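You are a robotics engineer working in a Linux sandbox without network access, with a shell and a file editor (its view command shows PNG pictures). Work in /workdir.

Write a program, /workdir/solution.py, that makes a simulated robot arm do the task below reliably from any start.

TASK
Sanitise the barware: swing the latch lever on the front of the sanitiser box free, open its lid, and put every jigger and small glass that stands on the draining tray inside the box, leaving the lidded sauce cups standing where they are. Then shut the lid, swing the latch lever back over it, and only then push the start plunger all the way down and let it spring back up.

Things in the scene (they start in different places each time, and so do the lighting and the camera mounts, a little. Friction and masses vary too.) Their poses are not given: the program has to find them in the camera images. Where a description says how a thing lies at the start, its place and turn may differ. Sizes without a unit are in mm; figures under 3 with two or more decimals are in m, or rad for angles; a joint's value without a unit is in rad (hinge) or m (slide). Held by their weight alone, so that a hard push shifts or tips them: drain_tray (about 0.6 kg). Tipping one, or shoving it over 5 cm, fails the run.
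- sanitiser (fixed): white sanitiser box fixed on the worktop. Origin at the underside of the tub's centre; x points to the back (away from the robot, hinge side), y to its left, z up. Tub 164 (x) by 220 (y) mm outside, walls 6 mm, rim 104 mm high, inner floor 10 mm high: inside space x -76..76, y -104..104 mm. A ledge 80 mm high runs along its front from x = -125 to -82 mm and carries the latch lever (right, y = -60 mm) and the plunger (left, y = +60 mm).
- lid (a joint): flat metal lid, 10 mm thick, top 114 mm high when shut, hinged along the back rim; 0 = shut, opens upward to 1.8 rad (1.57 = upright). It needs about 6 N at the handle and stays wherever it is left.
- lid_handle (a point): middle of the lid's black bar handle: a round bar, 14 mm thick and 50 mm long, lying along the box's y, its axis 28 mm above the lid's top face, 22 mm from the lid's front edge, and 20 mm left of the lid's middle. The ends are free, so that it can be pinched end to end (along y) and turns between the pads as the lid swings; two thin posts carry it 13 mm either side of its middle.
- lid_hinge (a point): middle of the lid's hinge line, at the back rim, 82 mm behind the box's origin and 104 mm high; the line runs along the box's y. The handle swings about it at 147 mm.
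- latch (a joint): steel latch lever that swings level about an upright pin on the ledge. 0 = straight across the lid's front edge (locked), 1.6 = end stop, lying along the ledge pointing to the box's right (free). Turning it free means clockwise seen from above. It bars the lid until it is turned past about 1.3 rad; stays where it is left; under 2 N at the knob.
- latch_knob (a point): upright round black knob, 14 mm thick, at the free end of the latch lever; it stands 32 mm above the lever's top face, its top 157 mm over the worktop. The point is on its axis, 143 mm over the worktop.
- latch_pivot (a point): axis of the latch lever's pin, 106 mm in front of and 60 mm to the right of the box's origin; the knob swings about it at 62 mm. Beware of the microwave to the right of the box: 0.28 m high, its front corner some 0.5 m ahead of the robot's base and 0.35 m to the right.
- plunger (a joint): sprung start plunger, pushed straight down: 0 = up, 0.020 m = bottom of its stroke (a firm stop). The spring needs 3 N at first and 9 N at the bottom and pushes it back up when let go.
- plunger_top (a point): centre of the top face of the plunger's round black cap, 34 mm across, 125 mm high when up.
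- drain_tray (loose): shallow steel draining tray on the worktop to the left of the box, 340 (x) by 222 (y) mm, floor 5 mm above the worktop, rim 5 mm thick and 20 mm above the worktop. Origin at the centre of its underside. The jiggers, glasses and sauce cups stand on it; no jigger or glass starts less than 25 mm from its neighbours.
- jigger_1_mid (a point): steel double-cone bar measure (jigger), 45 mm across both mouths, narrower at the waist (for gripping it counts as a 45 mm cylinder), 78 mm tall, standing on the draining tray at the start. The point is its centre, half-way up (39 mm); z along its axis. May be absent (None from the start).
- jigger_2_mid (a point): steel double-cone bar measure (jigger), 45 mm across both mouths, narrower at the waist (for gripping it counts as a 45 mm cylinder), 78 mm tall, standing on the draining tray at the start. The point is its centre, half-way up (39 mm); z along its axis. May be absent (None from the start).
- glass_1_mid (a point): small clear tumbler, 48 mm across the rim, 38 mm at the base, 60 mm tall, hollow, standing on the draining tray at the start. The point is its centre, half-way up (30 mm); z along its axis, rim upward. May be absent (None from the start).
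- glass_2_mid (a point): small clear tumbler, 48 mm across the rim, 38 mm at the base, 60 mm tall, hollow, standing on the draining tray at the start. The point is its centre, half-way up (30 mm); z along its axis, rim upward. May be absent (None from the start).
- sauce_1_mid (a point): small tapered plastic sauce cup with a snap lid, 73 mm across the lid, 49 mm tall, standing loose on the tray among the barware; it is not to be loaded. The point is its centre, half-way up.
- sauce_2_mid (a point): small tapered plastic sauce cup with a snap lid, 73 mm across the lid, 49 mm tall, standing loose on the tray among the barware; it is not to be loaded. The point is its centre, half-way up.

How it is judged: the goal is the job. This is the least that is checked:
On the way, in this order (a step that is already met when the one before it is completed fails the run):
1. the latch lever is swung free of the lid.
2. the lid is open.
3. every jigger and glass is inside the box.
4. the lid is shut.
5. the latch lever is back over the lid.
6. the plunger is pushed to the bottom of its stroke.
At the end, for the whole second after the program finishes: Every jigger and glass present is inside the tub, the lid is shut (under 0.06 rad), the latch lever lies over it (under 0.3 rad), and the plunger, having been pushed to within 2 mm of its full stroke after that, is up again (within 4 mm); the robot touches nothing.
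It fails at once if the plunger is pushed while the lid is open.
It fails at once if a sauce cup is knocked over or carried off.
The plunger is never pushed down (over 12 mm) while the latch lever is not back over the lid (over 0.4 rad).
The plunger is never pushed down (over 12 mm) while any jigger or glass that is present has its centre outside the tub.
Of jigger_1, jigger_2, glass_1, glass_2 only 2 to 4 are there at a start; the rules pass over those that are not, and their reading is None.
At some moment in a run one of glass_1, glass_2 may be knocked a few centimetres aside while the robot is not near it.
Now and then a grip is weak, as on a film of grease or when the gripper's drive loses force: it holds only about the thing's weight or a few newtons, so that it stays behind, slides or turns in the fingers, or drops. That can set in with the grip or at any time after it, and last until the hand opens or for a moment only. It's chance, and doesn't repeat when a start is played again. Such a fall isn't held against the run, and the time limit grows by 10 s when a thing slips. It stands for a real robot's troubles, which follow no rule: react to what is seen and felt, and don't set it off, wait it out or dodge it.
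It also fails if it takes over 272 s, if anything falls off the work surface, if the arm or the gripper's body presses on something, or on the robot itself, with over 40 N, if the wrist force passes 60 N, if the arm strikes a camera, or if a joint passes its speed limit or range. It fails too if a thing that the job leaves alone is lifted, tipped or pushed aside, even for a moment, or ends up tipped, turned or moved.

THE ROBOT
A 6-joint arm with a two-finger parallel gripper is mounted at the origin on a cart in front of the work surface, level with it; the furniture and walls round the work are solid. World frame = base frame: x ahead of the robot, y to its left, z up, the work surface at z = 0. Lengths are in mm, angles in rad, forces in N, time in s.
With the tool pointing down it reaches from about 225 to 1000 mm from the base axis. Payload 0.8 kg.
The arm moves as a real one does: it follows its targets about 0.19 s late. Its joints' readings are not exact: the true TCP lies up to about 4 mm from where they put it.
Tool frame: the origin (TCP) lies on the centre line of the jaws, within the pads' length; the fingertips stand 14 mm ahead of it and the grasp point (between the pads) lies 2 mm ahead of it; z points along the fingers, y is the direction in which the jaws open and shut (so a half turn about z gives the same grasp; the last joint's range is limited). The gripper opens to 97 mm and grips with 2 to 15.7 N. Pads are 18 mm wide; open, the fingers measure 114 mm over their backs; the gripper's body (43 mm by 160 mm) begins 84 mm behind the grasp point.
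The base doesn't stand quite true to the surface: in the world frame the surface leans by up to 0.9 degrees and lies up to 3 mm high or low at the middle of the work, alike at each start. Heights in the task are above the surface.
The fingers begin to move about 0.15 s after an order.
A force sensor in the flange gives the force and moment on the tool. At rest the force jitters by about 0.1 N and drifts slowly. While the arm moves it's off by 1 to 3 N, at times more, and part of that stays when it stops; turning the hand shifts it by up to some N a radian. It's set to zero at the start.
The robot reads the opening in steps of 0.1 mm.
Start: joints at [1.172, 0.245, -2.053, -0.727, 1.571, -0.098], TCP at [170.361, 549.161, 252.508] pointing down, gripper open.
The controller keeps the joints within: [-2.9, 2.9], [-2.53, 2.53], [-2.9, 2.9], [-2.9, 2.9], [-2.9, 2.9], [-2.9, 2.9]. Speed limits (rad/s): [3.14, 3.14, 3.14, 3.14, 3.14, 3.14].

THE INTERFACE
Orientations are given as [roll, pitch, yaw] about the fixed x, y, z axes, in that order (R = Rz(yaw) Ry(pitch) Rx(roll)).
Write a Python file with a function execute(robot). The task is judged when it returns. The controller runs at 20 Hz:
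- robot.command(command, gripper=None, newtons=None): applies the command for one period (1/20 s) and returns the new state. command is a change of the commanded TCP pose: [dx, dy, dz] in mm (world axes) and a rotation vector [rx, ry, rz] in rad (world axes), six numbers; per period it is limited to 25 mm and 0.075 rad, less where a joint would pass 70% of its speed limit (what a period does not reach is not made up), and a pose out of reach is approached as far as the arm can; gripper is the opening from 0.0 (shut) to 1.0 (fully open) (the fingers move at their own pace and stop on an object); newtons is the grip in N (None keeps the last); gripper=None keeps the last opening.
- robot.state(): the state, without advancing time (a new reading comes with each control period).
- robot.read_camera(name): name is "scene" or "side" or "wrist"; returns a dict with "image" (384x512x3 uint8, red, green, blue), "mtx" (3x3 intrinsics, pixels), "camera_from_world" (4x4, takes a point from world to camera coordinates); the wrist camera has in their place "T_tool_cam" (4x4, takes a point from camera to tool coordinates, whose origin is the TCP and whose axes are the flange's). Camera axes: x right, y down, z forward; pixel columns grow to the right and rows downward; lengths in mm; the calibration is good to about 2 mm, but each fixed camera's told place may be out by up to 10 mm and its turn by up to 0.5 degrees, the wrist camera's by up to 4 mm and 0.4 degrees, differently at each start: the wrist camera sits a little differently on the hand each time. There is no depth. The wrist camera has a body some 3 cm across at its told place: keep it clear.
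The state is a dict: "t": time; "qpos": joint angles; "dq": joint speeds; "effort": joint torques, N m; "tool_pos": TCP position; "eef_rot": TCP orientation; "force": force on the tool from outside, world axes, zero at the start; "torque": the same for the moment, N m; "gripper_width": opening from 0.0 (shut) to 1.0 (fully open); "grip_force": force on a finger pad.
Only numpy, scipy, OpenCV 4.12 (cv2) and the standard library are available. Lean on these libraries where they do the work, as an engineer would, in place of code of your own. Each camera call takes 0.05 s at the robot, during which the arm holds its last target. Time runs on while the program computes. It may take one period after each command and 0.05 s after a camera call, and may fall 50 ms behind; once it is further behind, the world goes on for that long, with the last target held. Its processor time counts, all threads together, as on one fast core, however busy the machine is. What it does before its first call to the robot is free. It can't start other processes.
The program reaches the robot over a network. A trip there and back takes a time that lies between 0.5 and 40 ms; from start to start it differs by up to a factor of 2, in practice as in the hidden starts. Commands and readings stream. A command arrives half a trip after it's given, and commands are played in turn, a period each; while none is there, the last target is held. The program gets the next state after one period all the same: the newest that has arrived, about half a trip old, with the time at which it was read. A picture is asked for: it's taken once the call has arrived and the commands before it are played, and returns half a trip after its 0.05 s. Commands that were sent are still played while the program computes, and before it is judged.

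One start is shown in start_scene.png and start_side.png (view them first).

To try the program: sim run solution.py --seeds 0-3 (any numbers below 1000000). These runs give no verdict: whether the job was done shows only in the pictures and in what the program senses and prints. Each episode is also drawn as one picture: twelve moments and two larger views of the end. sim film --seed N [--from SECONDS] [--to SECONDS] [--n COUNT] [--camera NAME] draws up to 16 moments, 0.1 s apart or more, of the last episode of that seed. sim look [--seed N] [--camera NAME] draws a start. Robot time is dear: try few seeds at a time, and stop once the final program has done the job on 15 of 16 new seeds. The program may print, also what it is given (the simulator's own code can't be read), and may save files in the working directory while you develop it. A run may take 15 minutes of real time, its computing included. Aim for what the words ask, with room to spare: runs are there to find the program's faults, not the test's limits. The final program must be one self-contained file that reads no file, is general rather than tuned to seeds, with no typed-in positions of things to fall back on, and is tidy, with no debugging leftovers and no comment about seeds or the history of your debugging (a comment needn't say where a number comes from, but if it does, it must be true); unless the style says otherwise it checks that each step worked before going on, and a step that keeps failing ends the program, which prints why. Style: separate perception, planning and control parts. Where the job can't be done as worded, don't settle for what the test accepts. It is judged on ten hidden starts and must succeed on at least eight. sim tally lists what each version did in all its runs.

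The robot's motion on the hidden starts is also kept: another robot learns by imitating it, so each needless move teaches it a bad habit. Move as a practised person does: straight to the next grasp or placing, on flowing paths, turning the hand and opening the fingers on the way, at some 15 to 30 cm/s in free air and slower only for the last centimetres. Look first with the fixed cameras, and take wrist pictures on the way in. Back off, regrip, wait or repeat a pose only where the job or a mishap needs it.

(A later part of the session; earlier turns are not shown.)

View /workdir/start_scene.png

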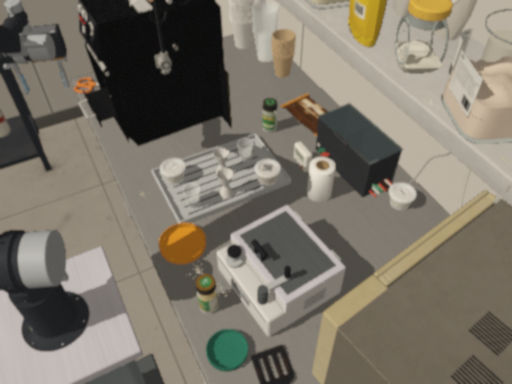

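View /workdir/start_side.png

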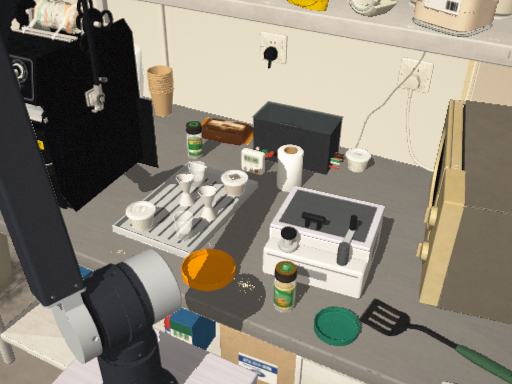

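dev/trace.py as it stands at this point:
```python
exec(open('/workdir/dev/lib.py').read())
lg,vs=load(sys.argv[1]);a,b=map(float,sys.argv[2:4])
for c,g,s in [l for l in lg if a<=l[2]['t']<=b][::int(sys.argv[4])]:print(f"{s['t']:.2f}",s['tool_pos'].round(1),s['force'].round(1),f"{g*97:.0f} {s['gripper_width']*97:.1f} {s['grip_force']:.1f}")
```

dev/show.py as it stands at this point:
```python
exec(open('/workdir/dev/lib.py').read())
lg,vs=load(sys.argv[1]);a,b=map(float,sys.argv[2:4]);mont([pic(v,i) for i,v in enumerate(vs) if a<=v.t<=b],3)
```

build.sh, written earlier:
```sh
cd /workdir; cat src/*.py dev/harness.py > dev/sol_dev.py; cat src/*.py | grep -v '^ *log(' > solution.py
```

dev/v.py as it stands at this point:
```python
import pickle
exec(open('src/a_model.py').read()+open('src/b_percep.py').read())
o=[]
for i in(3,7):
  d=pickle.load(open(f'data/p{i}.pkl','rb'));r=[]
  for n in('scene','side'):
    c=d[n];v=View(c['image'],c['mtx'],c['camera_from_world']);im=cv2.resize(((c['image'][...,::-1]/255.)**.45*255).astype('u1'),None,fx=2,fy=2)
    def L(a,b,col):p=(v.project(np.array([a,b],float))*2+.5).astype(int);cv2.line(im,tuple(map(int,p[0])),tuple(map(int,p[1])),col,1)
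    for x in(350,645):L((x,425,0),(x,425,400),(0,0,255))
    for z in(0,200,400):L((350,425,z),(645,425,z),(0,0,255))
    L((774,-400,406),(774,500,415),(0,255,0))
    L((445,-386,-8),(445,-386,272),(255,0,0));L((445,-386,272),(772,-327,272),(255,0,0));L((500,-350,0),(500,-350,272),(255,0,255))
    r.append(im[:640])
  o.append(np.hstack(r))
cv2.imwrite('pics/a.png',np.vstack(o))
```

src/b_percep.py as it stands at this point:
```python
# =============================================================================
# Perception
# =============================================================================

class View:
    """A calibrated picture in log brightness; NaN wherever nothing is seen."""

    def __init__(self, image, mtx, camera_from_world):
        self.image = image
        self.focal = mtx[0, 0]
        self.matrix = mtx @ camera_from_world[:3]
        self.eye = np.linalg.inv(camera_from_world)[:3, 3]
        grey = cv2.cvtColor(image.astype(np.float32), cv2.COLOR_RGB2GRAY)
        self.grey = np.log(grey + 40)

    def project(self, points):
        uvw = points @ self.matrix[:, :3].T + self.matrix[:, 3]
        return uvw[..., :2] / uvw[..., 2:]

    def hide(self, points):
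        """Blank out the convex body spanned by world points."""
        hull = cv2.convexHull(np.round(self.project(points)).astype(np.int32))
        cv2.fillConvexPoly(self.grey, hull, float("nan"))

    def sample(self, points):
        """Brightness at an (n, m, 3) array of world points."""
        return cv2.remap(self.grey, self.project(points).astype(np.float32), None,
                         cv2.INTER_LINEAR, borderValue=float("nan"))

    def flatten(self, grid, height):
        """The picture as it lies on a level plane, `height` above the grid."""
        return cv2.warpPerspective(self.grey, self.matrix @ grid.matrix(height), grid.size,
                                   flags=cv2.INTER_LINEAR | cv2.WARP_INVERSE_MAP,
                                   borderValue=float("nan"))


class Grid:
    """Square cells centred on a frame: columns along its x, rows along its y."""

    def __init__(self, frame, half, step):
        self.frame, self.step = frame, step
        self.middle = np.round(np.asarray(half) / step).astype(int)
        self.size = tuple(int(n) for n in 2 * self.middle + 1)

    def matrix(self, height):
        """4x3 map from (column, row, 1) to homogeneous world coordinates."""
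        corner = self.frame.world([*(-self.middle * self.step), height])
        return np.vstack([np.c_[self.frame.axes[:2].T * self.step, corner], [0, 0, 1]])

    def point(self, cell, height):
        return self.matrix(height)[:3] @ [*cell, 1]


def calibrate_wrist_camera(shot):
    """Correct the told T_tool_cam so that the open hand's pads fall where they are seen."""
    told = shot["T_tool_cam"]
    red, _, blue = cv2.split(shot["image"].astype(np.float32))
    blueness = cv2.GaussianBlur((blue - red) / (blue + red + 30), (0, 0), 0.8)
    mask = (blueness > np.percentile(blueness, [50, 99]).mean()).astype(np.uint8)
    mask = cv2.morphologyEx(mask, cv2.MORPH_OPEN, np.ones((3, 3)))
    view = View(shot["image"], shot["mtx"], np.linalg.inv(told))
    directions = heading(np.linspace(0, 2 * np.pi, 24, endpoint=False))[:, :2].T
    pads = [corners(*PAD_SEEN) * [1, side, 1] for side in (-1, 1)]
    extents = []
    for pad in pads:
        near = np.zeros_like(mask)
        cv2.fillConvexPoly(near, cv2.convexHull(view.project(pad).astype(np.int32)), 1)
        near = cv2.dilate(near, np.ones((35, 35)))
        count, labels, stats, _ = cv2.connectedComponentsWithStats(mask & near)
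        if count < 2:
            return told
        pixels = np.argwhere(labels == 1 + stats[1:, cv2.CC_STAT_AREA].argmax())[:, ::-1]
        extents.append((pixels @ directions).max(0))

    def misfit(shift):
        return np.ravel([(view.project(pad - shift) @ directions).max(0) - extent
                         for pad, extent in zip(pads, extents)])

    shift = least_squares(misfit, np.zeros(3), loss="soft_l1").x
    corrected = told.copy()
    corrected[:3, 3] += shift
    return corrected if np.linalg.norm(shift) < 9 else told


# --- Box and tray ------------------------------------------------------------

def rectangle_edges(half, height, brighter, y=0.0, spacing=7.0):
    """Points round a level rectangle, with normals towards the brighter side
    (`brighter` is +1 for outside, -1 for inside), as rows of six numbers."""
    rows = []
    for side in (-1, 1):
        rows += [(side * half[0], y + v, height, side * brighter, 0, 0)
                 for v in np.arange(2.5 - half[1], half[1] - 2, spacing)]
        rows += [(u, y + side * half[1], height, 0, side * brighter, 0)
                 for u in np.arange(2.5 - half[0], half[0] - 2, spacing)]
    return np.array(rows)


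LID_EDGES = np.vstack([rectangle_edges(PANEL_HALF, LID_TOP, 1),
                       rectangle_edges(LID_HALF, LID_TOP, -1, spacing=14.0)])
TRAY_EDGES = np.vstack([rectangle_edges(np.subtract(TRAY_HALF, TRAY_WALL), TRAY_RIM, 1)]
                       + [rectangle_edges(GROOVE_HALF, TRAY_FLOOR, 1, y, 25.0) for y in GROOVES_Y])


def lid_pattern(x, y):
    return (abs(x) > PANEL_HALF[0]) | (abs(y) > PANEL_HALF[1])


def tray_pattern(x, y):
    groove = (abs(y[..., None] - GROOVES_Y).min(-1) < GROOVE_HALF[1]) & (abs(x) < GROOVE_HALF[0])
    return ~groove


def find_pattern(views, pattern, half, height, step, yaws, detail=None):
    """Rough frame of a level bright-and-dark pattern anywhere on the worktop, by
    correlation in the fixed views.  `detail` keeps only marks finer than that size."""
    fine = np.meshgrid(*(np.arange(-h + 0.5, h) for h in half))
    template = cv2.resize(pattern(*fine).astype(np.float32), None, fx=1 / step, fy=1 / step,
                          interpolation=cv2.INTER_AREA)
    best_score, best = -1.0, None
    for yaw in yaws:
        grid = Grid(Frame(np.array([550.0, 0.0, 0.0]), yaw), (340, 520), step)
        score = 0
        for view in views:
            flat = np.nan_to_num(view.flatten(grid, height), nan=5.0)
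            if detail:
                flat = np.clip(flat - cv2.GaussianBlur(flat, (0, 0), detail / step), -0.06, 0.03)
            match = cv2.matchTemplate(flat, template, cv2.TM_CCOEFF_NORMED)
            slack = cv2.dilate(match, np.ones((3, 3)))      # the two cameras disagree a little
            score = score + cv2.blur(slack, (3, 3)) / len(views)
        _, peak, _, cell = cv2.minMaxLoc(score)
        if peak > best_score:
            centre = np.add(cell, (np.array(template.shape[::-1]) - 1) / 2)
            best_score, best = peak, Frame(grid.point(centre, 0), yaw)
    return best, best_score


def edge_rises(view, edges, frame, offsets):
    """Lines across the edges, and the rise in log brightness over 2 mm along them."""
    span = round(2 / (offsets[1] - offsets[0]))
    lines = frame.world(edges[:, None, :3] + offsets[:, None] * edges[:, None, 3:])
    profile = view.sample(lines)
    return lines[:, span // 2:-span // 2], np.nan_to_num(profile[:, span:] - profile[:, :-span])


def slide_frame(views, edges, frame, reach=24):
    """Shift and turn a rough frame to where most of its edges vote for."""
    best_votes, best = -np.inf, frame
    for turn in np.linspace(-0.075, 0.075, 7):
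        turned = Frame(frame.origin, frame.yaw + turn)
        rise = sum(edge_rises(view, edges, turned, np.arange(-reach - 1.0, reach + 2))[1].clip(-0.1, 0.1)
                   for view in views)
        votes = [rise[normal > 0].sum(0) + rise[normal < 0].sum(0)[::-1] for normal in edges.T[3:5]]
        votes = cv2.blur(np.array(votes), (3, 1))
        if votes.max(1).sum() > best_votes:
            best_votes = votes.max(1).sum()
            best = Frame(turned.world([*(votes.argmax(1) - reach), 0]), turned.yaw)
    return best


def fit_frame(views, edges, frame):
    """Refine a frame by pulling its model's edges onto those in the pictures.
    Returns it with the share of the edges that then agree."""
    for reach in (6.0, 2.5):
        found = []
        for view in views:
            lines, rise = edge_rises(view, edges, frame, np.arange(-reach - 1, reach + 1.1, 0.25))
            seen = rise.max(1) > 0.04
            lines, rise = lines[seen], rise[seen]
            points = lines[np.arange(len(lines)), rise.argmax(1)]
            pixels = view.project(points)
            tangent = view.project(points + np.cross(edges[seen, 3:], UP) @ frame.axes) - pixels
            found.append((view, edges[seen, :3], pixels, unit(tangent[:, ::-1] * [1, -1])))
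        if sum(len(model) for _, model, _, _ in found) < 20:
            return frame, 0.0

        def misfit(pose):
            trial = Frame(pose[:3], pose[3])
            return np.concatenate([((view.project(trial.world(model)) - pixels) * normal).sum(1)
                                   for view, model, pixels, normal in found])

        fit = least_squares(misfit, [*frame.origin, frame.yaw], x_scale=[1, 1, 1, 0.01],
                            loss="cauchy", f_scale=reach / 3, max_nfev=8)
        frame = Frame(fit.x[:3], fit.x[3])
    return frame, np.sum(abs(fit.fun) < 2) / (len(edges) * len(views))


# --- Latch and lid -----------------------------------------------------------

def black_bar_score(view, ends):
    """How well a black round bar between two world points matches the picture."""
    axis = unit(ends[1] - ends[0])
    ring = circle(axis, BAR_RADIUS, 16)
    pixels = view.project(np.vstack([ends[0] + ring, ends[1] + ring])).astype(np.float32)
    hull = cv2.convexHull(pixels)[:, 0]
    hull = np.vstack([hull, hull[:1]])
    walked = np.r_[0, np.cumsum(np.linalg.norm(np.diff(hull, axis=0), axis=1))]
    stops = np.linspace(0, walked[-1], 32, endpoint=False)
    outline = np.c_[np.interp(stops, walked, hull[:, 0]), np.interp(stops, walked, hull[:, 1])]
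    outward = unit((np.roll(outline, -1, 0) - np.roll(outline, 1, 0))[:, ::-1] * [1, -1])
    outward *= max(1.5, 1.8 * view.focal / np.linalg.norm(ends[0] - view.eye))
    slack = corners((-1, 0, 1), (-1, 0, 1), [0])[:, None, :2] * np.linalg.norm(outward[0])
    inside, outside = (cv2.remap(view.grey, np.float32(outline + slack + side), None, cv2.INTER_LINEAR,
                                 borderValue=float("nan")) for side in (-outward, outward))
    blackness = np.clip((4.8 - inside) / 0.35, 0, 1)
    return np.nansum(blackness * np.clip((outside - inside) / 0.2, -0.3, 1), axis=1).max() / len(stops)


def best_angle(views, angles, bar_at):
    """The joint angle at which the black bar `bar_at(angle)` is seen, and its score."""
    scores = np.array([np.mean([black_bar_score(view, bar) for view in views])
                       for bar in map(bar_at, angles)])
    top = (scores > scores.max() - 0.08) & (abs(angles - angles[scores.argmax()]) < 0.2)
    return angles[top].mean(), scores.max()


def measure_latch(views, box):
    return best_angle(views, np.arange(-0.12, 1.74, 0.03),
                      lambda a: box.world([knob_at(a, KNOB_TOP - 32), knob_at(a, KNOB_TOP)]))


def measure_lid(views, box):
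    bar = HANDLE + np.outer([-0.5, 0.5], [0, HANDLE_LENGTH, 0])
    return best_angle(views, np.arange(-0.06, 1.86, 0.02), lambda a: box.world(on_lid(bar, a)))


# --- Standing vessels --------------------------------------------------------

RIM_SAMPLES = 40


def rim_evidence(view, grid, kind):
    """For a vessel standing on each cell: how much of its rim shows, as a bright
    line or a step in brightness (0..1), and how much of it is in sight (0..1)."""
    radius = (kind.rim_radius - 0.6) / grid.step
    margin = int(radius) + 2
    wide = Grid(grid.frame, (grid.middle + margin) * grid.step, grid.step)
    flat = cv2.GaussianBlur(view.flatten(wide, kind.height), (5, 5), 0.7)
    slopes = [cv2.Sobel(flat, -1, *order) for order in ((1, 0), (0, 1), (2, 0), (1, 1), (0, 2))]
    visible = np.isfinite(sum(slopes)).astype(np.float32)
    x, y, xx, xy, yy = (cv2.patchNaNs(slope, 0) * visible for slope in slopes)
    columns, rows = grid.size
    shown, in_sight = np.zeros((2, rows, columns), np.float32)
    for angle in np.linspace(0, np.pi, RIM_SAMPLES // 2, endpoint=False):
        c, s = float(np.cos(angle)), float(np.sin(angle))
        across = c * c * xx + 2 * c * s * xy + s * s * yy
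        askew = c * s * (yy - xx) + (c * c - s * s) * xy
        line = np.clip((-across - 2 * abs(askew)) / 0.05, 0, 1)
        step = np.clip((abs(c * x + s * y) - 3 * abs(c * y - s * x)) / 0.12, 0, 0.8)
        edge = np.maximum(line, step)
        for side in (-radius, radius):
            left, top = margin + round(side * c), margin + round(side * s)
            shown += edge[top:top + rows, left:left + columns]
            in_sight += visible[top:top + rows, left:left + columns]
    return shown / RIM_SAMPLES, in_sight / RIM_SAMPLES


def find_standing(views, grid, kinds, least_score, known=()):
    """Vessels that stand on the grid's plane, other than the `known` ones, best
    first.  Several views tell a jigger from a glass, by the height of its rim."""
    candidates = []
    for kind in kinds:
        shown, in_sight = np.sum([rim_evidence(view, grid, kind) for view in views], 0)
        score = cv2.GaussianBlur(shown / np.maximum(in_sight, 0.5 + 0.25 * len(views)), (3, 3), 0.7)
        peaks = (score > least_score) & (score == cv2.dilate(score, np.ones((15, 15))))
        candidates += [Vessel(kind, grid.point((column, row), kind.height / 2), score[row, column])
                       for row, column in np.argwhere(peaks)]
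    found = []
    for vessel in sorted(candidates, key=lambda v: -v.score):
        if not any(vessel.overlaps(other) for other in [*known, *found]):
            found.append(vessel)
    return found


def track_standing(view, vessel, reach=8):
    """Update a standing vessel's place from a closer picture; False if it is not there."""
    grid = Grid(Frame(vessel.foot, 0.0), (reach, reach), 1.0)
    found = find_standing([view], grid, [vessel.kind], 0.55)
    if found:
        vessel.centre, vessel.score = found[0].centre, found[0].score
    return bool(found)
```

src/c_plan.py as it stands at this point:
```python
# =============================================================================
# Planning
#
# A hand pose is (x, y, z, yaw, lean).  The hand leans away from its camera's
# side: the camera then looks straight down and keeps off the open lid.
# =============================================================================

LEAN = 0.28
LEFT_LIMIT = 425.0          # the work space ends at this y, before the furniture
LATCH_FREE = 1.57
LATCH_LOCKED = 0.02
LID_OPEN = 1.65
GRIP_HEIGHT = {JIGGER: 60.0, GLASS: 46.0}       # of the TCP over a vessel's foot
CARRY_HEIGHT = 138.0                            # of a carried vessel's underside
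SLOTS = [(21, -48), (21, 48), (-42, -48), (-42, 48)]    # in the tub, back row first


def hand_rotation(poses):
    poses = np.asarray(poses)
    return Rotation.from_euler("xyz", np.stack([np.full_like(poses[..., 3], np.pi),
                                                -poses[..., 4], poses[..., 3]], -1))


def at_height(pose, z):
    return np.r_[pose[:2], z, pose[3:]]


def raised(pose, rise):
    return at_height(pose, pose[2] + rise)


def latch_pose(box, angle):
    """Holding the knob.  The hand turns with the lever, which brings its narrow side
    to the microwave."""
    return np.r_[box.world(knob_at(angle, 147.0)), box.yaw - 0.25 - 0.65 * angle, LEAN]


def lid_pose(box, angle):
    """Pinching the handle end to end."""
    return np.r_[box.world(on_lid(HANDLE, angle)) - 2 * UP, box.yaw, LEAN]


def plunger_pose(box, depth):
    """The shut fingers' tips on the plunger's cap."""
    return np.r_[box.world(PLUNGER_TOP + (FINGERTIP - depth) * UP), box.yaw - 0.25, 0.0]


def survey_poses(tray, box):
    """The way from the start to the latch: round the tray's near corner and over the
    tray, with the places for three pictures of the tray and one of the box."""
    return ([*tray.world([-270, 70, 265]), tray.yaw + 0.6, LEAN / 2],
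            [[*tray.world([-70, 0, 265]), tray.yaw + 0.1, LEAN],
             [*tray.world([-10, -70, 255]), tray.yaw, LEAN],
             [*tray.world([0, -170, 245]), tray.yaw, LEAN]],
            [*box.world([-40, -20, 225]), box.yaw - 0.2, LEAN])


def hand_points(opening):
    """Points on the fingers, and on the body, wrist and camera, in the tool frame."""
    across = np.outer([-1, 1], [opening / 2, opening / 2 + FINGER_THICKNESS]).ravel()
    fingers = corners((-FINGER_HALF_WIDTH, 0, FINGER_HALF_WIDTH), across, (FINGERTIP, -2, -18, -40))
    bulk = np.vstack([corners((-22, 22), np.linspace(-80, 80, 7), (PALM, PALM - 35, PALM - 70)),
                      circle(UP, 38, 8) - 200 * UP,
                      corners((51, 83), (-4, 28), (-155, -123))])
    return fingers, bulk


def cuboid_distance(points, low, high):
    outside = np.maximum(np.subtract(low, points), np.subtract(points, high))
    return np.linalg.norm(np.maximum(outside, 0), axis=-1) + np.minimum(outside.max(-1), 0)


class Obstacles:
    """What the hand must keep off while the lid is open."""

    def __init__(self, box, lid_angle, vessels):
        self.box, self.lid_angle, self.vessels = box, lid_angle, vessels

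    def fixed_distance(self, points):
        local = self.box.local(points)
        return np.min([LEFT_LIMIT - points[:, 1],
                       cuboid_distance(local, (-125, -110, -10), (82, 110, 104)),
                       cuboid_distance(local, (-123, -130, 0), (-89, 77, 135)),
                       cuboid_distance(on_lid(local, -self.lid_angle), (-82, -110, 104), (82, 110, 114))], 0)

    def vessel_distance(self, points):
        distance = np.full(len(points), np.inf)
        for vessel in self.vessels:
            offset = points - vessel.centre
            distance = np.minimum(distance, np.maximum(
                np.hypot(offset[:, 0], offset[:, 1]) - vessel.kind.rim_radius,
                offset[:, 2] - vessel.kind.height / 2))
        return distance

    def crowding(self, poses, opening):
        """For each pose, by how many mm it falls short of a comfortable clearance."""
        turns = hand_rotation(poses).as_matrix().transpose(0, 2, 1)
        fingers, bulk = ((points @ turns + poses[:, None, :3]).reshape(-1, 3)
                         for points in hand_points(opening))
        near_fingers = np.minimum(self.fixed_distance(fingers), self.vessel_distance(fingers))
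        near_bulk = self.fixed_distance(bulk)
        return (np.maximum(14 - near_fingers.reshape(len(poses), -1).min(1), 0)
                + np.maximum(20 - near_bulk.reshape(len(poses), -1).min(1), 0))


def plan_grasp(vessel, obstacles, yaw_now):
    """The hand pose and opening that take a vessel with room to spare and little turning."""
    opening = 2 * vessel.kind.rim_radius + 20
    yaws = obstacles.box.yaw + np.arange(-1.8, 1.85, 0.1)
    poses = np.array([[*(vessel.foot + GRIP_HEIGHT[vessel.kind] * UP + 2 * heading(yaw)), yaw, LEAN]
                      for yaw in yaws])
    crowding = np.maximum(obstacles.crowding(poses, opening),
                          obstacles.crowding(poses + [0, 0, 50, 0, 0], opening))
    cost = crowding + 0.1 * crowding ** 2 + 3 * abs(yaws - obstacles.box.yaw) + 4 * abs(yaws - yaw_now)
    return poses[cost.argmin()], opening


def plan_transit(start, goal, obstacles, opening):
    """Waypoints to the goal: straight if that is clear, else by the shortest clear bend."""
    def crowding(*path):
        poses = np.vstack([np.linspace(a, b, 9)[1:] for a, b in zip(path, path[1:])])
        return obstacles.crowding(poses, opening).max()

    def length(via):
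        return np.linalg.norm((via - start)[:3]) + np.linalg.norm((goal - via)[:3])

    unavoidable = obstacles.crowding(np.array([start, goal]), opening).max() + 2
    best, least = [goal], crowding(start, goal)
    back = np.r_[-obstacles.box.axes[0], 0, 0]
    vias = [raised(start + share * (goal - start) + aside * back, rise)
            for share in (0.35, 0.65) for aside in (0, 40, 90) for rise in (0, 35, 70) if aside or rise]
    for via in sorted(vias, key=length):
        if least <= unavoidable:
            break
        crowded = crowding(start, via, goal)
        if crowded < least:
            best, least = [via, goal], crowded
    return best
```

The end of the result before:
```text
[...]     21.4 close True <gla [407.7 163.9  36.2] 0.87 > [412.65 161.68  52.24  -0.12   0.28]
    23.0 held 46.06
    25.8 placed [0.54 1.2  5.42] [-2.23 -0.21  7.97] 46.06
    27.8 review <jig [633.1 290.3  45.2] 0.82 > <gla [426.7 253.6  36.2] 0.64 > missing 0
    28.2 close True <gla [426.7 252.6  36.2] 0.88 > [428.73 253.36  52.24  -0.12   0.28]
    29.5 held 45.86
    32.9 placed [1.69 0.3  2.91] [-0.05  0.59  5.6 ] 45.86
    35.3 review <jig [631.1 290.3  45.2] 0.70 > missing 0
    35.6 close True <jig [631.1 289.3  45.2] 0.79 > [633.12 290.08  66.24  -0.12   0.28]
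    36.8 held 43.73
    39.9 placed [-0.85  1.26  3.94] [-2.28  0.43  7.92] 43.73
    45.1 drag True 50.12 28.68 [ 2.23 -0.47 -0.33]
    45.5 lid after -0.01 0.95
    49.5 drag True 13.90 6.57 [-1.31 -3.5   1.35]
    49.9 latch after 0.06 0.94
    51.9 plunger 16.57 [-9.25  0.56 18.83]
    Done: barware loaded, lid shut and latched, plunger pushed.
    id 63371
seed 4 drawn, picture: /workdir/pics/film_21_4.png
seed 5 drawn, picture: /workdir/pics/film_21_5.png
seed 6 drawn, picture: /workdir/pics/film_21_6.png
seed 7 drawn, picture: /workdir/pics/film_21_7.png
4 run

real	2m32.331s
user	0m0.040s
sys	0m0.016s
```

```bash
cd /workdir; python3 dev/trace.py 66106 52 55 1;echo; python3 dev/trace.py 63371 51 52.6 1;echo;python3 dev/trace.py 66106 45.4 46.6 1; echo; python3 dev/trace.py 68258 15.2 18.5 1; python3 dev/show.py 68258 14 33
```

```bash
cd /workdir; sim film --seed 6 --from 52.2 --to 54 --n 12 --camera wrist; cp $(ls -t pics/film* | head -1) pics/b.png
```

View /workdir/pics/b.png

```text
52.01 [491.9 -80.7 181.1] [ 1.7 -4.9  1.6] 0 0.5 0.0
52.06 [488.4 -72.4 179.2] [ 2.1 -4.7  1. ] 0 0.5 0.0
52.11 [485.5 -66.  176.5] [ 2.5 -4.7  0.1] 0 0.5 0.0
52.16 [483.4 -61.4 173.5] [ 3.7 -5.1  0.9] 0 0.5 0.0
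52.21 [481.9 -58.6 168.5] [ 2.1 -5.1  0.8] 0 0.5 0.0
52.26 [480.9 -57.  162.3] [ 2.6 -4.6  0.4] 0 0.5 0.0
52.31 [480.  -56.  155.4] [ 1.7 -5.3 -0. ] 0 0.5 0.0
52.36 [479.3 -55.4 149.2] [ 1.2 -6.   0.1] 0 0.5 0.0
52.41 [478.9 -55.1 144.1] [ 1.5 -5.4 -0.5] 0 0.5 0.0
52.46 [478.8 -55.  140.1] [ 2.3 -5.9  0.5] 0 0.5 0.0
52.51 [478.8 -55.  136.9] [ 0.8 -5.2  2.7] 0 0.5 1.4
52.56 [478.8 -54.9 134.1] [-0.6 -5.   4.4] 0 0.5 1.9
52.61 [478.8 -54.9 131.6] [-0.9 -5.1  5.5] 0 0.5 2.2
52.66 [478.9 -54.9 129.2] [-2.3 -4.5  6.1] 0 0.5 2.6
52.71 [478.8 -54.9 126.8] [-1.7 -4.3  6.1] 0 0.5 3.0
52.76 [478.8 -54.8 124.5] [-2.2 -4.8  6.2] 0 0.5 3.3
52.81 [478.9 -54.8 122.6] [-2.3 -4.8  7.2] 0 0.5 3.6
52.86 [478.9 -54.8 120.9] [-3.2 -4.7  8.3] 0 0.5 3.8
52.91 [478.9 -54.8 119.5] [-3.7 -4.4  8.7] 0 0.5 4.0
52.96 [478.8 -54.8 118.4] [-3.3 -4.3  8.8] 0 0.5 4.2
53.01 [478.9 -54.8 117.5] [-3.7 -3.7  9.3] 0 0.5 5.2
53.06 [479.  -54.8 117.3] [-14.6  -2.1  29.7] 0 0.5 14.7
53.11 [479.  -54.7 117.3] [-16.4  -1.6  32.6] 0 0.5 16.2
53.16 [479.1 -54.8 117.2] [-18.6  -1.4  37.2] 0 0.5 18.6
53.21 [479.  -54.8 117.3] [-17.8  -2.   36.7] 0 0.5 18.1
53.26 [478.9 -54.7 117.2] [-13.5  -3.1  34.7] 0 0.5 17.2
53.31 [478.7 -54.7 117.5] [ 2.6 -6.9 13.1] 0 0.5 6.4
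53.36 [478.6 -54.7 118.1] [ 6.  -7.5  8.7] 0 0.5 4.1
53.41 [478.6 -54.7 119.5] [ 6.4 -7.5  7.9] 0 0.5 3.9
53.46 [478.6 -54.7 121.9] [ 6.8 -8.   7.1] 0 0.5 3.5
53.51 [478.6 -54.8 125.1] [ 7.1 -8.2  6.5] 0 0.5 3.0
53.56 [478.5 -54.7 129.1] [ 6.1 -7.4  5.6] 0 0.5 2.4
53.61 [477.7 -54.4 133.5] [ 4.9 -6.   4.1] 0 0.5 1.7
53.66 [476.4 -54.1 138.4] [ 2.6 -5.6  1.3] 0 0.5 0.0
53.71 [474.4 -53.6 143.3] [ 1.2 -5.4 -0.1] 0 0.5 0.0
53.76 [473.8 -53.5 149. ] [ 1.6 -6.7  1.4] 0 0.5 0.0
53.81 [473.9 -53.5 154.7] [ 1.  -5.5 -0.3] 0 0.5 0.0
53.86 [474.2 -53.6 159.5] [ 1.9 -5.8 -0.8] 0 0.5 0.0
53.91 [474.8 -53.7 163.4] [ 1.7 -5.5  0.2] 0 0.5 0.0
53.96 [475.6 -53.9 166.6] [ 2.3 -5.6 -0.7] 0 0.5 0.0
54.01 [476.4 -54.1 168.8] [ 1.8 -6.1 -0.5] 0 0.5 0.0
54.06 [476.9 -54.3 170.4] [ 1.5 -4.9 -0.1] 0 0.5 0.0
54.11 [477.3 -54.3 171.4] [ 1.8 -4.8  0.4] 0 0.5 0.0

51.04 [485.6 -12.1 174.4] [-1.6 -3.7  0.6] 0 0.5 0.0
51.09 [485.7  -9.3 170.2] [-0.1 -3.8  0.8] 0 0.5 0.0
51.14 [485.2  -7.6 164. ] [-0.6 -3.8  0.7] 0 0.5 0.0
51.19 [484.   -6.5 156.9] [-1.9 -4.6  0.8] 0 0.5 0.0
51.24 [483.   -5.9 150.5] [-2.  -3.6  0.2] 0 0.5 0.0
51.29 [482.3  -5.6 145.2] [-0.8 -3.6  0.2] 0 0.5 0.0
51.34 [481.8  -5.3 141. ] [-0.8 -4.3 -1.1] 0 0.5 0.0
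51.39 [481.6  -5.2 137.7] [-1.8 -3.2  2.9] 0 0.5 1.5
51.44 [481.6  -5.2 135. ] [-2.7 -3.7  3.7] 0 0.5 1.8
51.49 [481.6  -5.1 132.6] [-3.2 -4.1  5. ] 0 0.5 2.2
51.54 [481.6  -5.1 130.2] [-3.6 -3.9  5.5] 0 0.5 2.5
51.59 [481.6  -5.  127.8] [-3.5 -4.3  6. ] 0 0.5 2.9
51.64 [481.6  -5.1 125.6] [-3.7 -3.4  7.6] 0 0.5 3.2
51.69 [481.6  -5.  123.6] [-4.2 -4.1  7.5] 0 0.5 3.5
51.74 [481.6  -5.  121.9] [-4.  -3.6  7.6] 0 0.5 3.7
51.79 [481.6  -5.  120.6] [-4.2 -3.7  8.6] 0 0.5 3.9
51.84 [481.6  -5.  119.4] [-4.4 -3.8  8.9] 0 0.5 4.1
51.89 [481.7  -5.  118.6] [-4.7 -3.6  9. ] 0 0.5 4.2
51.94 [481.7  -5.  117.9] [-10.   -3.6  19.4] 0 0.5 9.4
51.99 [481.8  -5.  117.8] [-16.1  -3.9  30.1] 0 0.5 14.7
52.04 [481.8  -4.9 117.8] [-17.   -3.8  31.7] 0 0.5 15.6
52.09 [481.8  -5.  117.8] [-16.8  -4.7  31.1] 0 0.5 15.3
52.14 [481.7  -4.9 117.8] [-13.   -4.8  30.8] 0 0.5 15.4
52.19 [481.4  -4.9 118. ] [ 2.1 -6.5 10. ] 0 0.5 5.0
52.24 [481.4  -4.9 118.6] [ 2.5 -6.3  8.2] 0 0.5 4.1
52.29 [481.4  -4.9 120.2] [ 2.9 -6.5  7.9] 0 0.5 3.8
52.34 [481.4  -5.  122.7] [ 3.2 -7.2  6.5] 0 0.5 3.4
52.39 [481.2  -4.9 125.9] [ 3.8 -6.2  5.6] 0 0.5 2.9
52.44 [480.5  -4.7 129.6] [ 3.4 -6.3  3.9] 0 0.5 2.4
52.49 [479.4  -4.6 133.9] [ 2.2 -5.   2.8] 0 0.5 1.7
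52.54 [478.1  -4.4 138.8] [-0.5 -4.3  1. ] 0 0.5 0.0
52.59 [476.3  -4.1 143.8] [-1.5 -3.2 -1. ] 0 0.5 0.0

45.44 [ 543.6 -100.3  182.6] [-4.2 -9.8  9.4] 0 50.1 15.4
45.49 [ 539.4 -100.   176.1] [-6.3 -9.4 10.6] 0 50.1 15.4
45.54 [535.7 -99.8 169.6] [ -6.2 -10.7   9.2] 0 50.1 15.4
45.59 [532.6 -99.6 163.7] [ -4.1 -10.1   7.9] 0 50.1 15.5
45.64 [530.2 -99.4 158.5] [ -2.6 -10.2   6.4] 0 50.1 15.5
45.69 [528.2 -99.2 153.9] [ -2.1 -10.3   6.3] 0 50.1 15.5
45.74 [526.7 -99.1 150. ] [ -1.5 -10.8   5.5] 0 50.1 15.5
45.79 [525.5 -99.  146.7] [ -1.4 -11.7   5.8] 0 50.1 15.5
45.84 [524.5 -99.  143.6] [ -1.3 -11.7   5.5] 0 50.1 15.5
45.89 [523.7 -98.9 140.9] [ -1.4 -11.5   5.5] 0 50.1 15.5
45.94 [523.  -98.8 138.5] [ -2.2 -11.8   4.8] 0 50.1 15.5
45.99 [522.4 -98.8 136.3] [ -3.1 -11.7   5.6] 0 50.1 15.5
46.04 [521.9 -98.7 134.3] [ -6.  -11.7   9.6] 0 50.1 15.4
46.09 [522.  -98.7 134.1] [-17.5  -8.6  26.7] 0 50.1 15.3
46.14 [522.2 -98.8 133.8] [-16.8  -8.4  28.5] 72 50.1 15.3
46.19 [522.6 -98.8 133.2] [-15.   -7.6  28.8] 72 50.1 15.3
46.24 [522.7 -98.8 133.1] [-13.9  -8.2  27.7] 72 50.1 15.3
46.29 [522.2 -98.3 132.6] [  5.8 -10.4   6.3] 72 51.2 3.0
46.34 [520.9 -96.3 131.3] [ 1.8 -4.4  0.3] 72 56.1 0.0
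46.39 [520.3 -96.  131.8] [ 2.8 -4.7  1.2] 72 62.7 0.0
46.44 [520.1 -96.  133. ] [ 2.7 -5.   1.1] 72 68.6 0.0
46.58 [520.2 -96.  135.8] [ 2.4 -4.2  1.2] 72 71.8 0.0

15.21 [415.8 169.7 167.4] [ 0.6 -1.8  0.6] 68 68.0 0.0
15.33 [410.6 173.7 150.9] [ 2.6 -1.4 -0.7] 68 68.0 0.0
15.38 [409.6 174.1 145. ] [ 2.1 -1.5 -0.6] 68 68.0 0.0
15.43 [409.5 174.3 140.8] [ 2.5 -1.1  0.7] 68 68.0 0.0
15.48 [409.8 174.4 136.7] [ 1.6 -1.1  1.1] 68 68.0 0.0
15.53 [410.1 174.5 131.7] [ 1.7 -1.2  0.7] 68 68.0 0.0
15.58 [410.1 174.5 126.1] [ 2.  -1.1  0.2] 68 68.0 0.0
15.63 [409.9 174.4 120.4] [ 1.5 -2.2  0.1] 68 68.0 0.0
15.68 [409.5 174.3 115.3] [ 1.8 -2.3  0.3] 68 68.0 0.0
15.73 [409.2 174.2 111.2] [ 2.1 -1.4  0. ] 68 68.0 0.0
15.78 [408.6 174.  108.2] [ 2.5 -1.2  0.5] 68 68.0 0.0
15.83 [407.7 173.7 105.9] [ 2.5 -1.3  0.9] 68 68.0 0.0
15.88 [406.7 173.4 104.4] [ 1.8 -1.1  1. ] 68 68.0 0.0
15.93 [405.9 173.1 103.5] [ 1.3 -1.3  0.9] 68 68.0 0.0
15.98 [405.3 172.9 102.8] [ 1.6 -1.7  1.1] 68 68.0 0.0
16.03 [405.  172.8 102.4] [ 2.  -1.1  0.8] 68 68.0 0.0
16.08 [404.8 172.7 101.5] [ 2.3 -1.4  1.4] 68 68.0 0.0
16.13 [404.7 172.7  99.8] [ 2.1 -1.9  1. ] 68 68.0 0.0
16.18 [404.6 172.5  97. ] [ 2.3 -1.9  0.7] 68 68.0 0.0
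16.23 [404.6 172.3  92.8] [ 2.1 -0.9  0.2] 68 68.0 0.0
16.28 [404.4 172.1  87.6] [ 2.5 -1.2  1.4] 68 68.0 0.0
16.33 [404.  171.9  81.7] [ 2.5 -2.3  0.9] 68 68.0 0.0
16.38 [403.4 171.6  75.7] [ 2.3 -1.3  0.8] 68 68.0 0.0
16.43 [402.7 171.3  70.1] [ 3.3 -1.9  0.1] 68 68.0 0.0
16.48 [401.9 171.1  65.4] [ 3.1 -2.1  1.1] 68 68.0 0.0
16.53 [401.3 170.8  61.7] [ 2.4 -1.6  0.6] 68 68.0 0.0
16.58 [401.  170.6  59.3] [ 2.7 -0.5  0. ] 0 68.0 0.0
16.63 [400.8 170.4  57.8] [ 1.8 -0.7  0.9] 0 68.0 0.0
16.68 [400.8 170.4  57.2] [ 2.3 -0.9  1.1] 0 68.0 0.0
16.73 [401.1 170.3  57. ] [ 2.  -1.1  1.1] 0 67.5 0.0
16.78 [401.7 170.5  57.1] [ 1.6 -1.7  1.5] 0 63.0 0.0
16.83 [402.3 170.6  57.2] [ 1.2 -1.7  1.6] 0 56.6 0.0
16.88 [402.9 170.8  57.3] [ 1.4 -1.4  1.4] 0 49.5 0.2
16.93 [403.1 170.8  57.4] [ 1.4 -1.6  2.1] 0 46.5 14.0
16.98 [403.4 170.8  57.4] [ 1.7 -1.6  1.8] 0 46.5 14.0
17.03 [403.5 170.9  57.4] [ 1.2 -1.7  2. ] 0 46.5 14.0
17.08 [403.6 170.9  57.3] [ 1.1 -1.9  1.7] 0 46.5 14.0
17.13 [403.6 170.9  57.3] [ 0.9 -1.6  1. ] 0 47.0 4.3
17.18 [403.3 170.8  57. ] [ 2.  -1.2  0.7] 0 47.0 3.6
17.23 [402.7 170.5  57.9] [ 2.5 -1.3 -0.8] 0 47.0 3.6
17.28 [403.1 170.7  61.9] [ 2.  -1.5 -0.1] 0 47.0 3.6
17.33 [403.7 170.8  68.6] [ 2.4 -1.1  0.2] 0 47.0 3.6
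17.38 [404.4 171.1  77.5] [ 1.9 -1.4  0.1] 0 46.5 3.3
17.43 [404.9 171.3  88. ] [ 2.4 -1.2  0.4] 0 32.0 0.0
17.48 [404.9 171.3  99.3] [ 2.  -2.3 -0.5] 0 17.0 0.0
17.53 [404.1 171.  110.9] [ 2.  -1.4  0.2] 68 6.1 0.0
17.58 [403.6 170.9 122.7] [ 1.4 -1.5  0.2] 68 2.1 0.0
17.63 [403.8 170.9 134.7] [ 1.7 -2.   0.3] 68 0.7 0.0
17.77 [404.5 171.2 159. ] [ 2.2 -0.9 -0.6] 68 9.6 0.0
17.82 [404.4 171.1 163.3] [ 1.3 -1.2  0.2] 68 16.5 0.0
17.87 [404.2 171.1 165.3] [ 2.  -1.8 -0.7] 68 23.8 0.0
17.92 [404.2 171.  165.4] [ 2.5 -2.1 -0.2] 68 31.2 0.0
17.97 [405.1 171.4 164.9] [ 1.8 -1.2 -0.1] 68 38.7 0.0
18.02 [406.8 171.9 162.5] [ 2.5 -1.8  1.4] 68 46.1 0.0
18.15 [408.8 172.6 147.8] [ 1.8 -2.2  1.1] 68 64.5 0.0
18.20 [408.3 172.4 142.2] [ 1.3 -2.   1.5] 68 66.8 0.0
18.25 [408.2 172.4 138.3] [ 2.5 -1.6  0. ] 68 67.6 0.0
18.30 [408.3 172.4 134.4] [ 1.5 -0.9  0.8] 68 67.9 0.0
18.35 [408.2 172.  129.6] [ 2.  -0.4  1.5] 68 68.0 0.0
18.40 [407.6 171.3 124. ] [ 1.7 -1.7  1.5] 68 68.0 0.0
18.45 [406.7 170.3 118.3] [ 2.6 -1.8  0.6] 68 68.0 0.0
18.50 [405.6 169.2 113.3] [ 2.6 -2.5  0.8] 68 68.0 0.0
```

```text
picture: /workdir/pics/part_0_6.png
```

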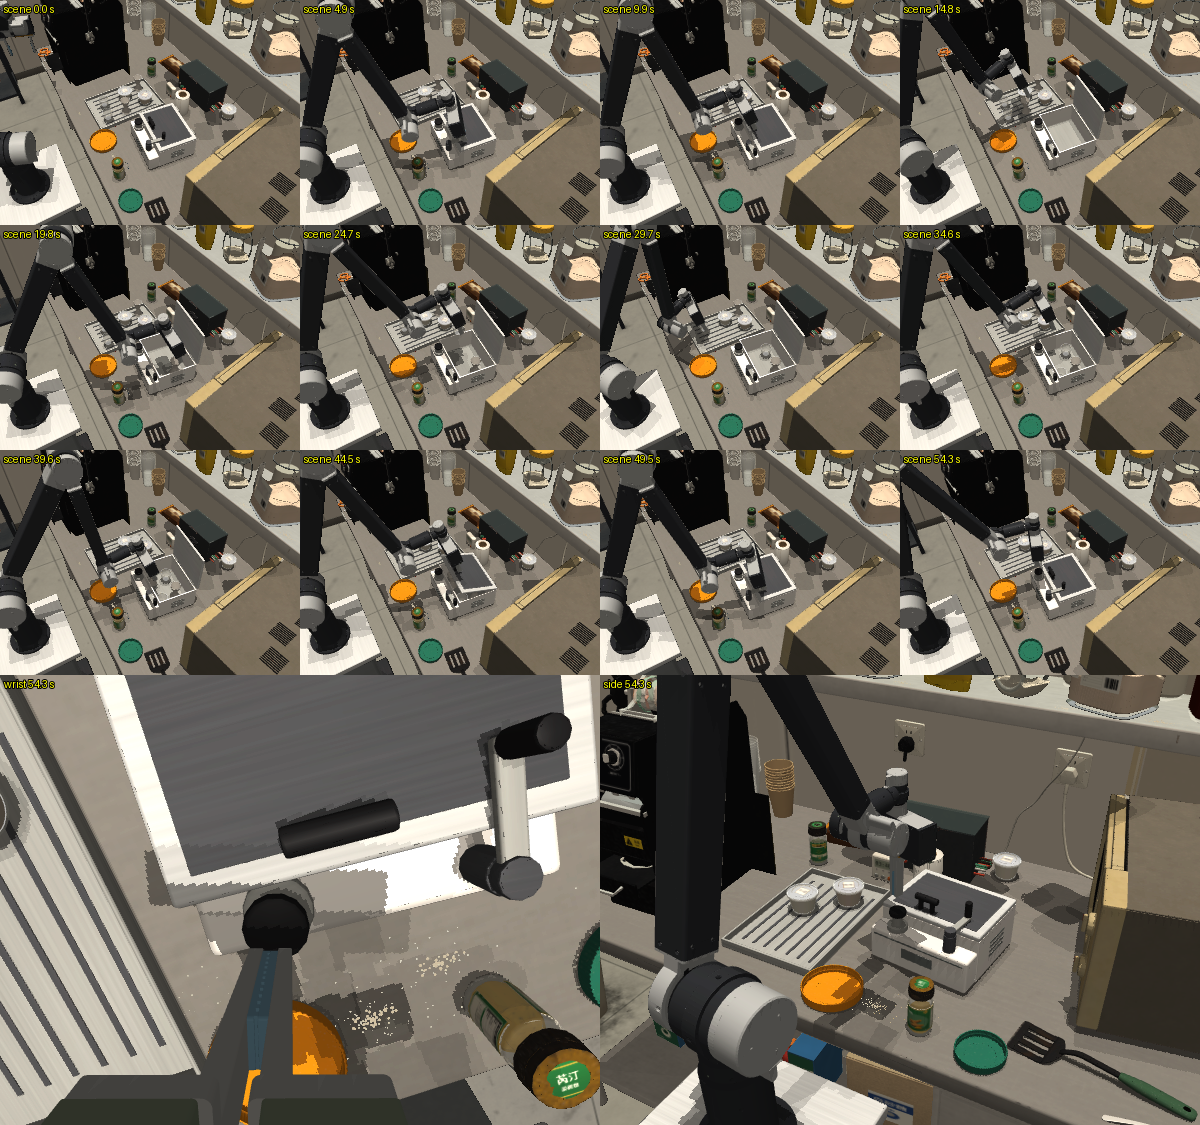

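```bash
cd /workdir; python3 - <<'E'
s=open('src/b_percep.py').read()
s=s.replace("frame, reach=24)","frame, reach=45)").replace("TRAY_WALL), TRAY_RIM, 1)]","TRAY_WALL), TRAY_RIM, 1, spacing=5.0)]")
open('src/b_percep.py','w').write(s)
s=open('src/c_plan.py').read()
s=s.replace("knob_at(angle, 147.0)","knob_at(angle, 149.0)").replace("angle)) - 2 * UP,","angle)),")
open('src/c_plan.py','w').write(s)
E
sh dev/build.sh; cp dev/sol_dev.py dev/drops.py; cat >> dev/drops.py <<'E'
def _run(self):
    self.survey();self.swing_latch(LATCH_FREE);self.swing_lid(LID_OPEN);self.take_stock();arm=self.arm
    rng=np.random.default_rng(int(self.box.origin[0]*100))
    for v in sorted(self.barware(),key=lambda v:np.linalg.norm(v.centre-self.box.origin)):
        if not self.pick(v):
            if not self.pick(v):continue
        above=np.r_[self.box.world([21,0,CARRY_HEIGHT+GRIP_HEIGHT[v.kind]]),self.box.yaw,LEAN]
        n=[rng.integers(0,20)]
        def f():
            n[0]-=1
            if n[0]<0:arm.opening=97
            return arm.width>62
        if arm.move(plan_transit(arm.goal,above,self.obstacles(v),arm.width),FAST,f):arm.release(97)
        p=arm.position;log('DROP',v,p);self.vessels.remove(v)
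        arm.move(at_height(arm.goal,290),FAST)
        for dy in(-70,50):
            arm.move([np.clip(p[0]-50,400,560),min(p[1]+dy,300),290,0,LEAN],FAST);arm.arrive();arm.look()
        arm.look_fixed()
Job.run=_run
E
sim run dev/drops.py --seeds 10-13 | grep -E 'seed|DROP|id |peaks|tray|stock|Error|Stop'
```

```text
seed 10: ran (41.74 s, 0.17 s of it while the program computed)
  peaks (forces smoothed over 0.04 s; joint_speed as a share of its limit): {'wrist_N': 39.03, 'joint_speed': 0.34}
    4.1 tray <[524. 246.   0.] 0.000> <[521.5 231.8   2.6] -0.004> 0.80 box <[ 567.6 -154.8    0. ] -0.160> <[ 571.3 -165.7   -5.9] -0.147> 0.86
    13.1 lid after 1.59 0.89
    13.3 stock <jig [628.7 165.1  46.6] 0.80 > <sau [630.3 258.8  32.1] 0.78 > <gla [420.1 185.9  37.6] 0.76 > <jig [546.5 231.7  46.6] 0.75 > <gla [470.4 275.7  37.6] 0.72 >
    18.1 DROP <jig [630.7 163.1  46.6] 0.75 > [608.14 -60.77 193.03]
    24.9 DROP <gla [421.1 183.9  37.6] 0.83 > [520.9  -19.61 180.35]
    31.8 DROP <jig [547.5 231.7  46.6] 0.74 > [575.45  -1.95 192.38]
    37.8 DROP <gla [469.4 274.7  37.6] 0.84 > [473.59 275.74 109.5 ]
    Done: barware loaded, lid shut and latched, plunger pushed.
    id 75683
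seed 11: ran (28.72 s, 0.17 s of it while the program computed)
  peaks (forces smoothed over 0.04 s; joint_speed as a share of its limit): {'wrist_N': 25.38, 'joint_speed': 0.34}
    3.9 tray <[536. 246.   0.] 0.000> <[523.8 227.2  -0.1] -0.013> 0.72 box <[ 551.5 -103.6    0. ] -0.160> <[ 554.  -117.1   -7. ] -0.205> 0.68
    13.0 lid after 1.59 0.89
    13.2 stock <sau [418.1 173.6  29.4] 0.70 > <sau [408.3 282.5  29.4] 0.68 > <jig [596.4 231.3  43.9] 0.68 > <gla [502.8 242.5  34.9] 0.63 >
    18.2 DROP <jig [593.4 234.3  43.9] 0.79 > [583.72 -15.58 189.85]
    24.7 DROP <gla [500.8 245.5  34.9] 0.73 > [540.09  81.2  175.35]
    Done: barware loaded, lid shut and latched, plunger pushed.
    id 51088
seed 12: ran (46.91 s, 0.15 s of it while the program computed)
  peaks (forces smoothed over 0.04 s; joint_speed as a share of its limit): {'wrist_N': 44.02, 'joint_speed': 0.41}
    3.8 tray <[516. 218.   0.] 0.000> <[522.  231.1   2. ] -0.007> 0.75 box <[524.8 -81.    0. ] -0.160> <[530.1 -87.   -5.6] -0.139> 0.86
    12.7 lid after 1.59 0.90
    12.9 stock <jig [647.7 156.4  46. ] 0.77 > <sau [656.2 288.8  31.5] 0.74 > <jig [561.1 279.5  46. ] 0.74 > <gla [401.7 186.9  37. ] 0.73 > <gla [489.3 206.3  37. ] 0.69 > <gla [423.6 273.   37. ] 0.61 >
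    17.2 DROP <jig [648.7 157.4  46. ] 0.81 > [610.09  51.27 192.58]
    23.7 DROP <gla [560.6 217.5  37. ] 0.61 > [562.92 191.87 173.17]
    30.5 DROP <gla [401.7 186.9  37. ] 0.83 > [446.01 108.63 177.08]
    37.4 DROP <jig [559.1 279.5  46. ] 0.70 > [555.1   74.26 190.1 ]
    43.1 DROP <gla [426.6 276.   37. ] 0.77 > [428.49 275.79 107.75]
    Done: barware loaded, lid shut and latched, plunger pushed.
    id 64920
seed 13: ran (40.35 s, 0.14 s of it while the program computed)
  peaks (forces smoothed over 0.04 s; joint_speed as a share of its limit): {'wrist_N': 32.84, 'joint_speed': 0.34}
    3.7 tray <[516. 230.   0.] 0.000> <[523.5 229.4   2.1] -0.009> 0.75 box <[552.1 -48.3   0. ] -0.080> <[560.4 -49.5  -4.3] -0.107> 0.84
    12.6 lid after 1.59 0.90
    12.8 stock <gla [629.2 167.2  37.1] 0.81 > <sau [658.9 272.   31.6] 0.75 > <jig [422.5 262.8  46.1] 0.75 > <gla [420.5 172.8  37.1] 0.72 > <gla [510.3 289.5  37.1] 0.66 >
    17.4 DROP <gla [629.2 168.2  37.1] 0.85 > [585.33 -44.81 181.08]
    24.2 DROP <gla [420.5 171.8  37.1] 0.81 > [534.78  16.38 181.06]
    30.8 DROP <jig [423.5 261.8  46.1] 0.69 > [473.01 157.04 187.25]
    36.5 DROP <gla [513.3 293.5  37.1] 0.81 > [517.7  294.83 108.66]
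    Done: barware loaded, lid shut and latched, plunger pushed.
    id 69390
seed 10 drawn, picture: /workdir/pics/film_25_10.png
seed 11 drawn, picture: /workdir/pics/film_25_11.png
seed 12 drawn, picture: /workdir/pics/film_25_12.png
seed 13 drawn, picture: /workdir/pics/film_25_13.png
```

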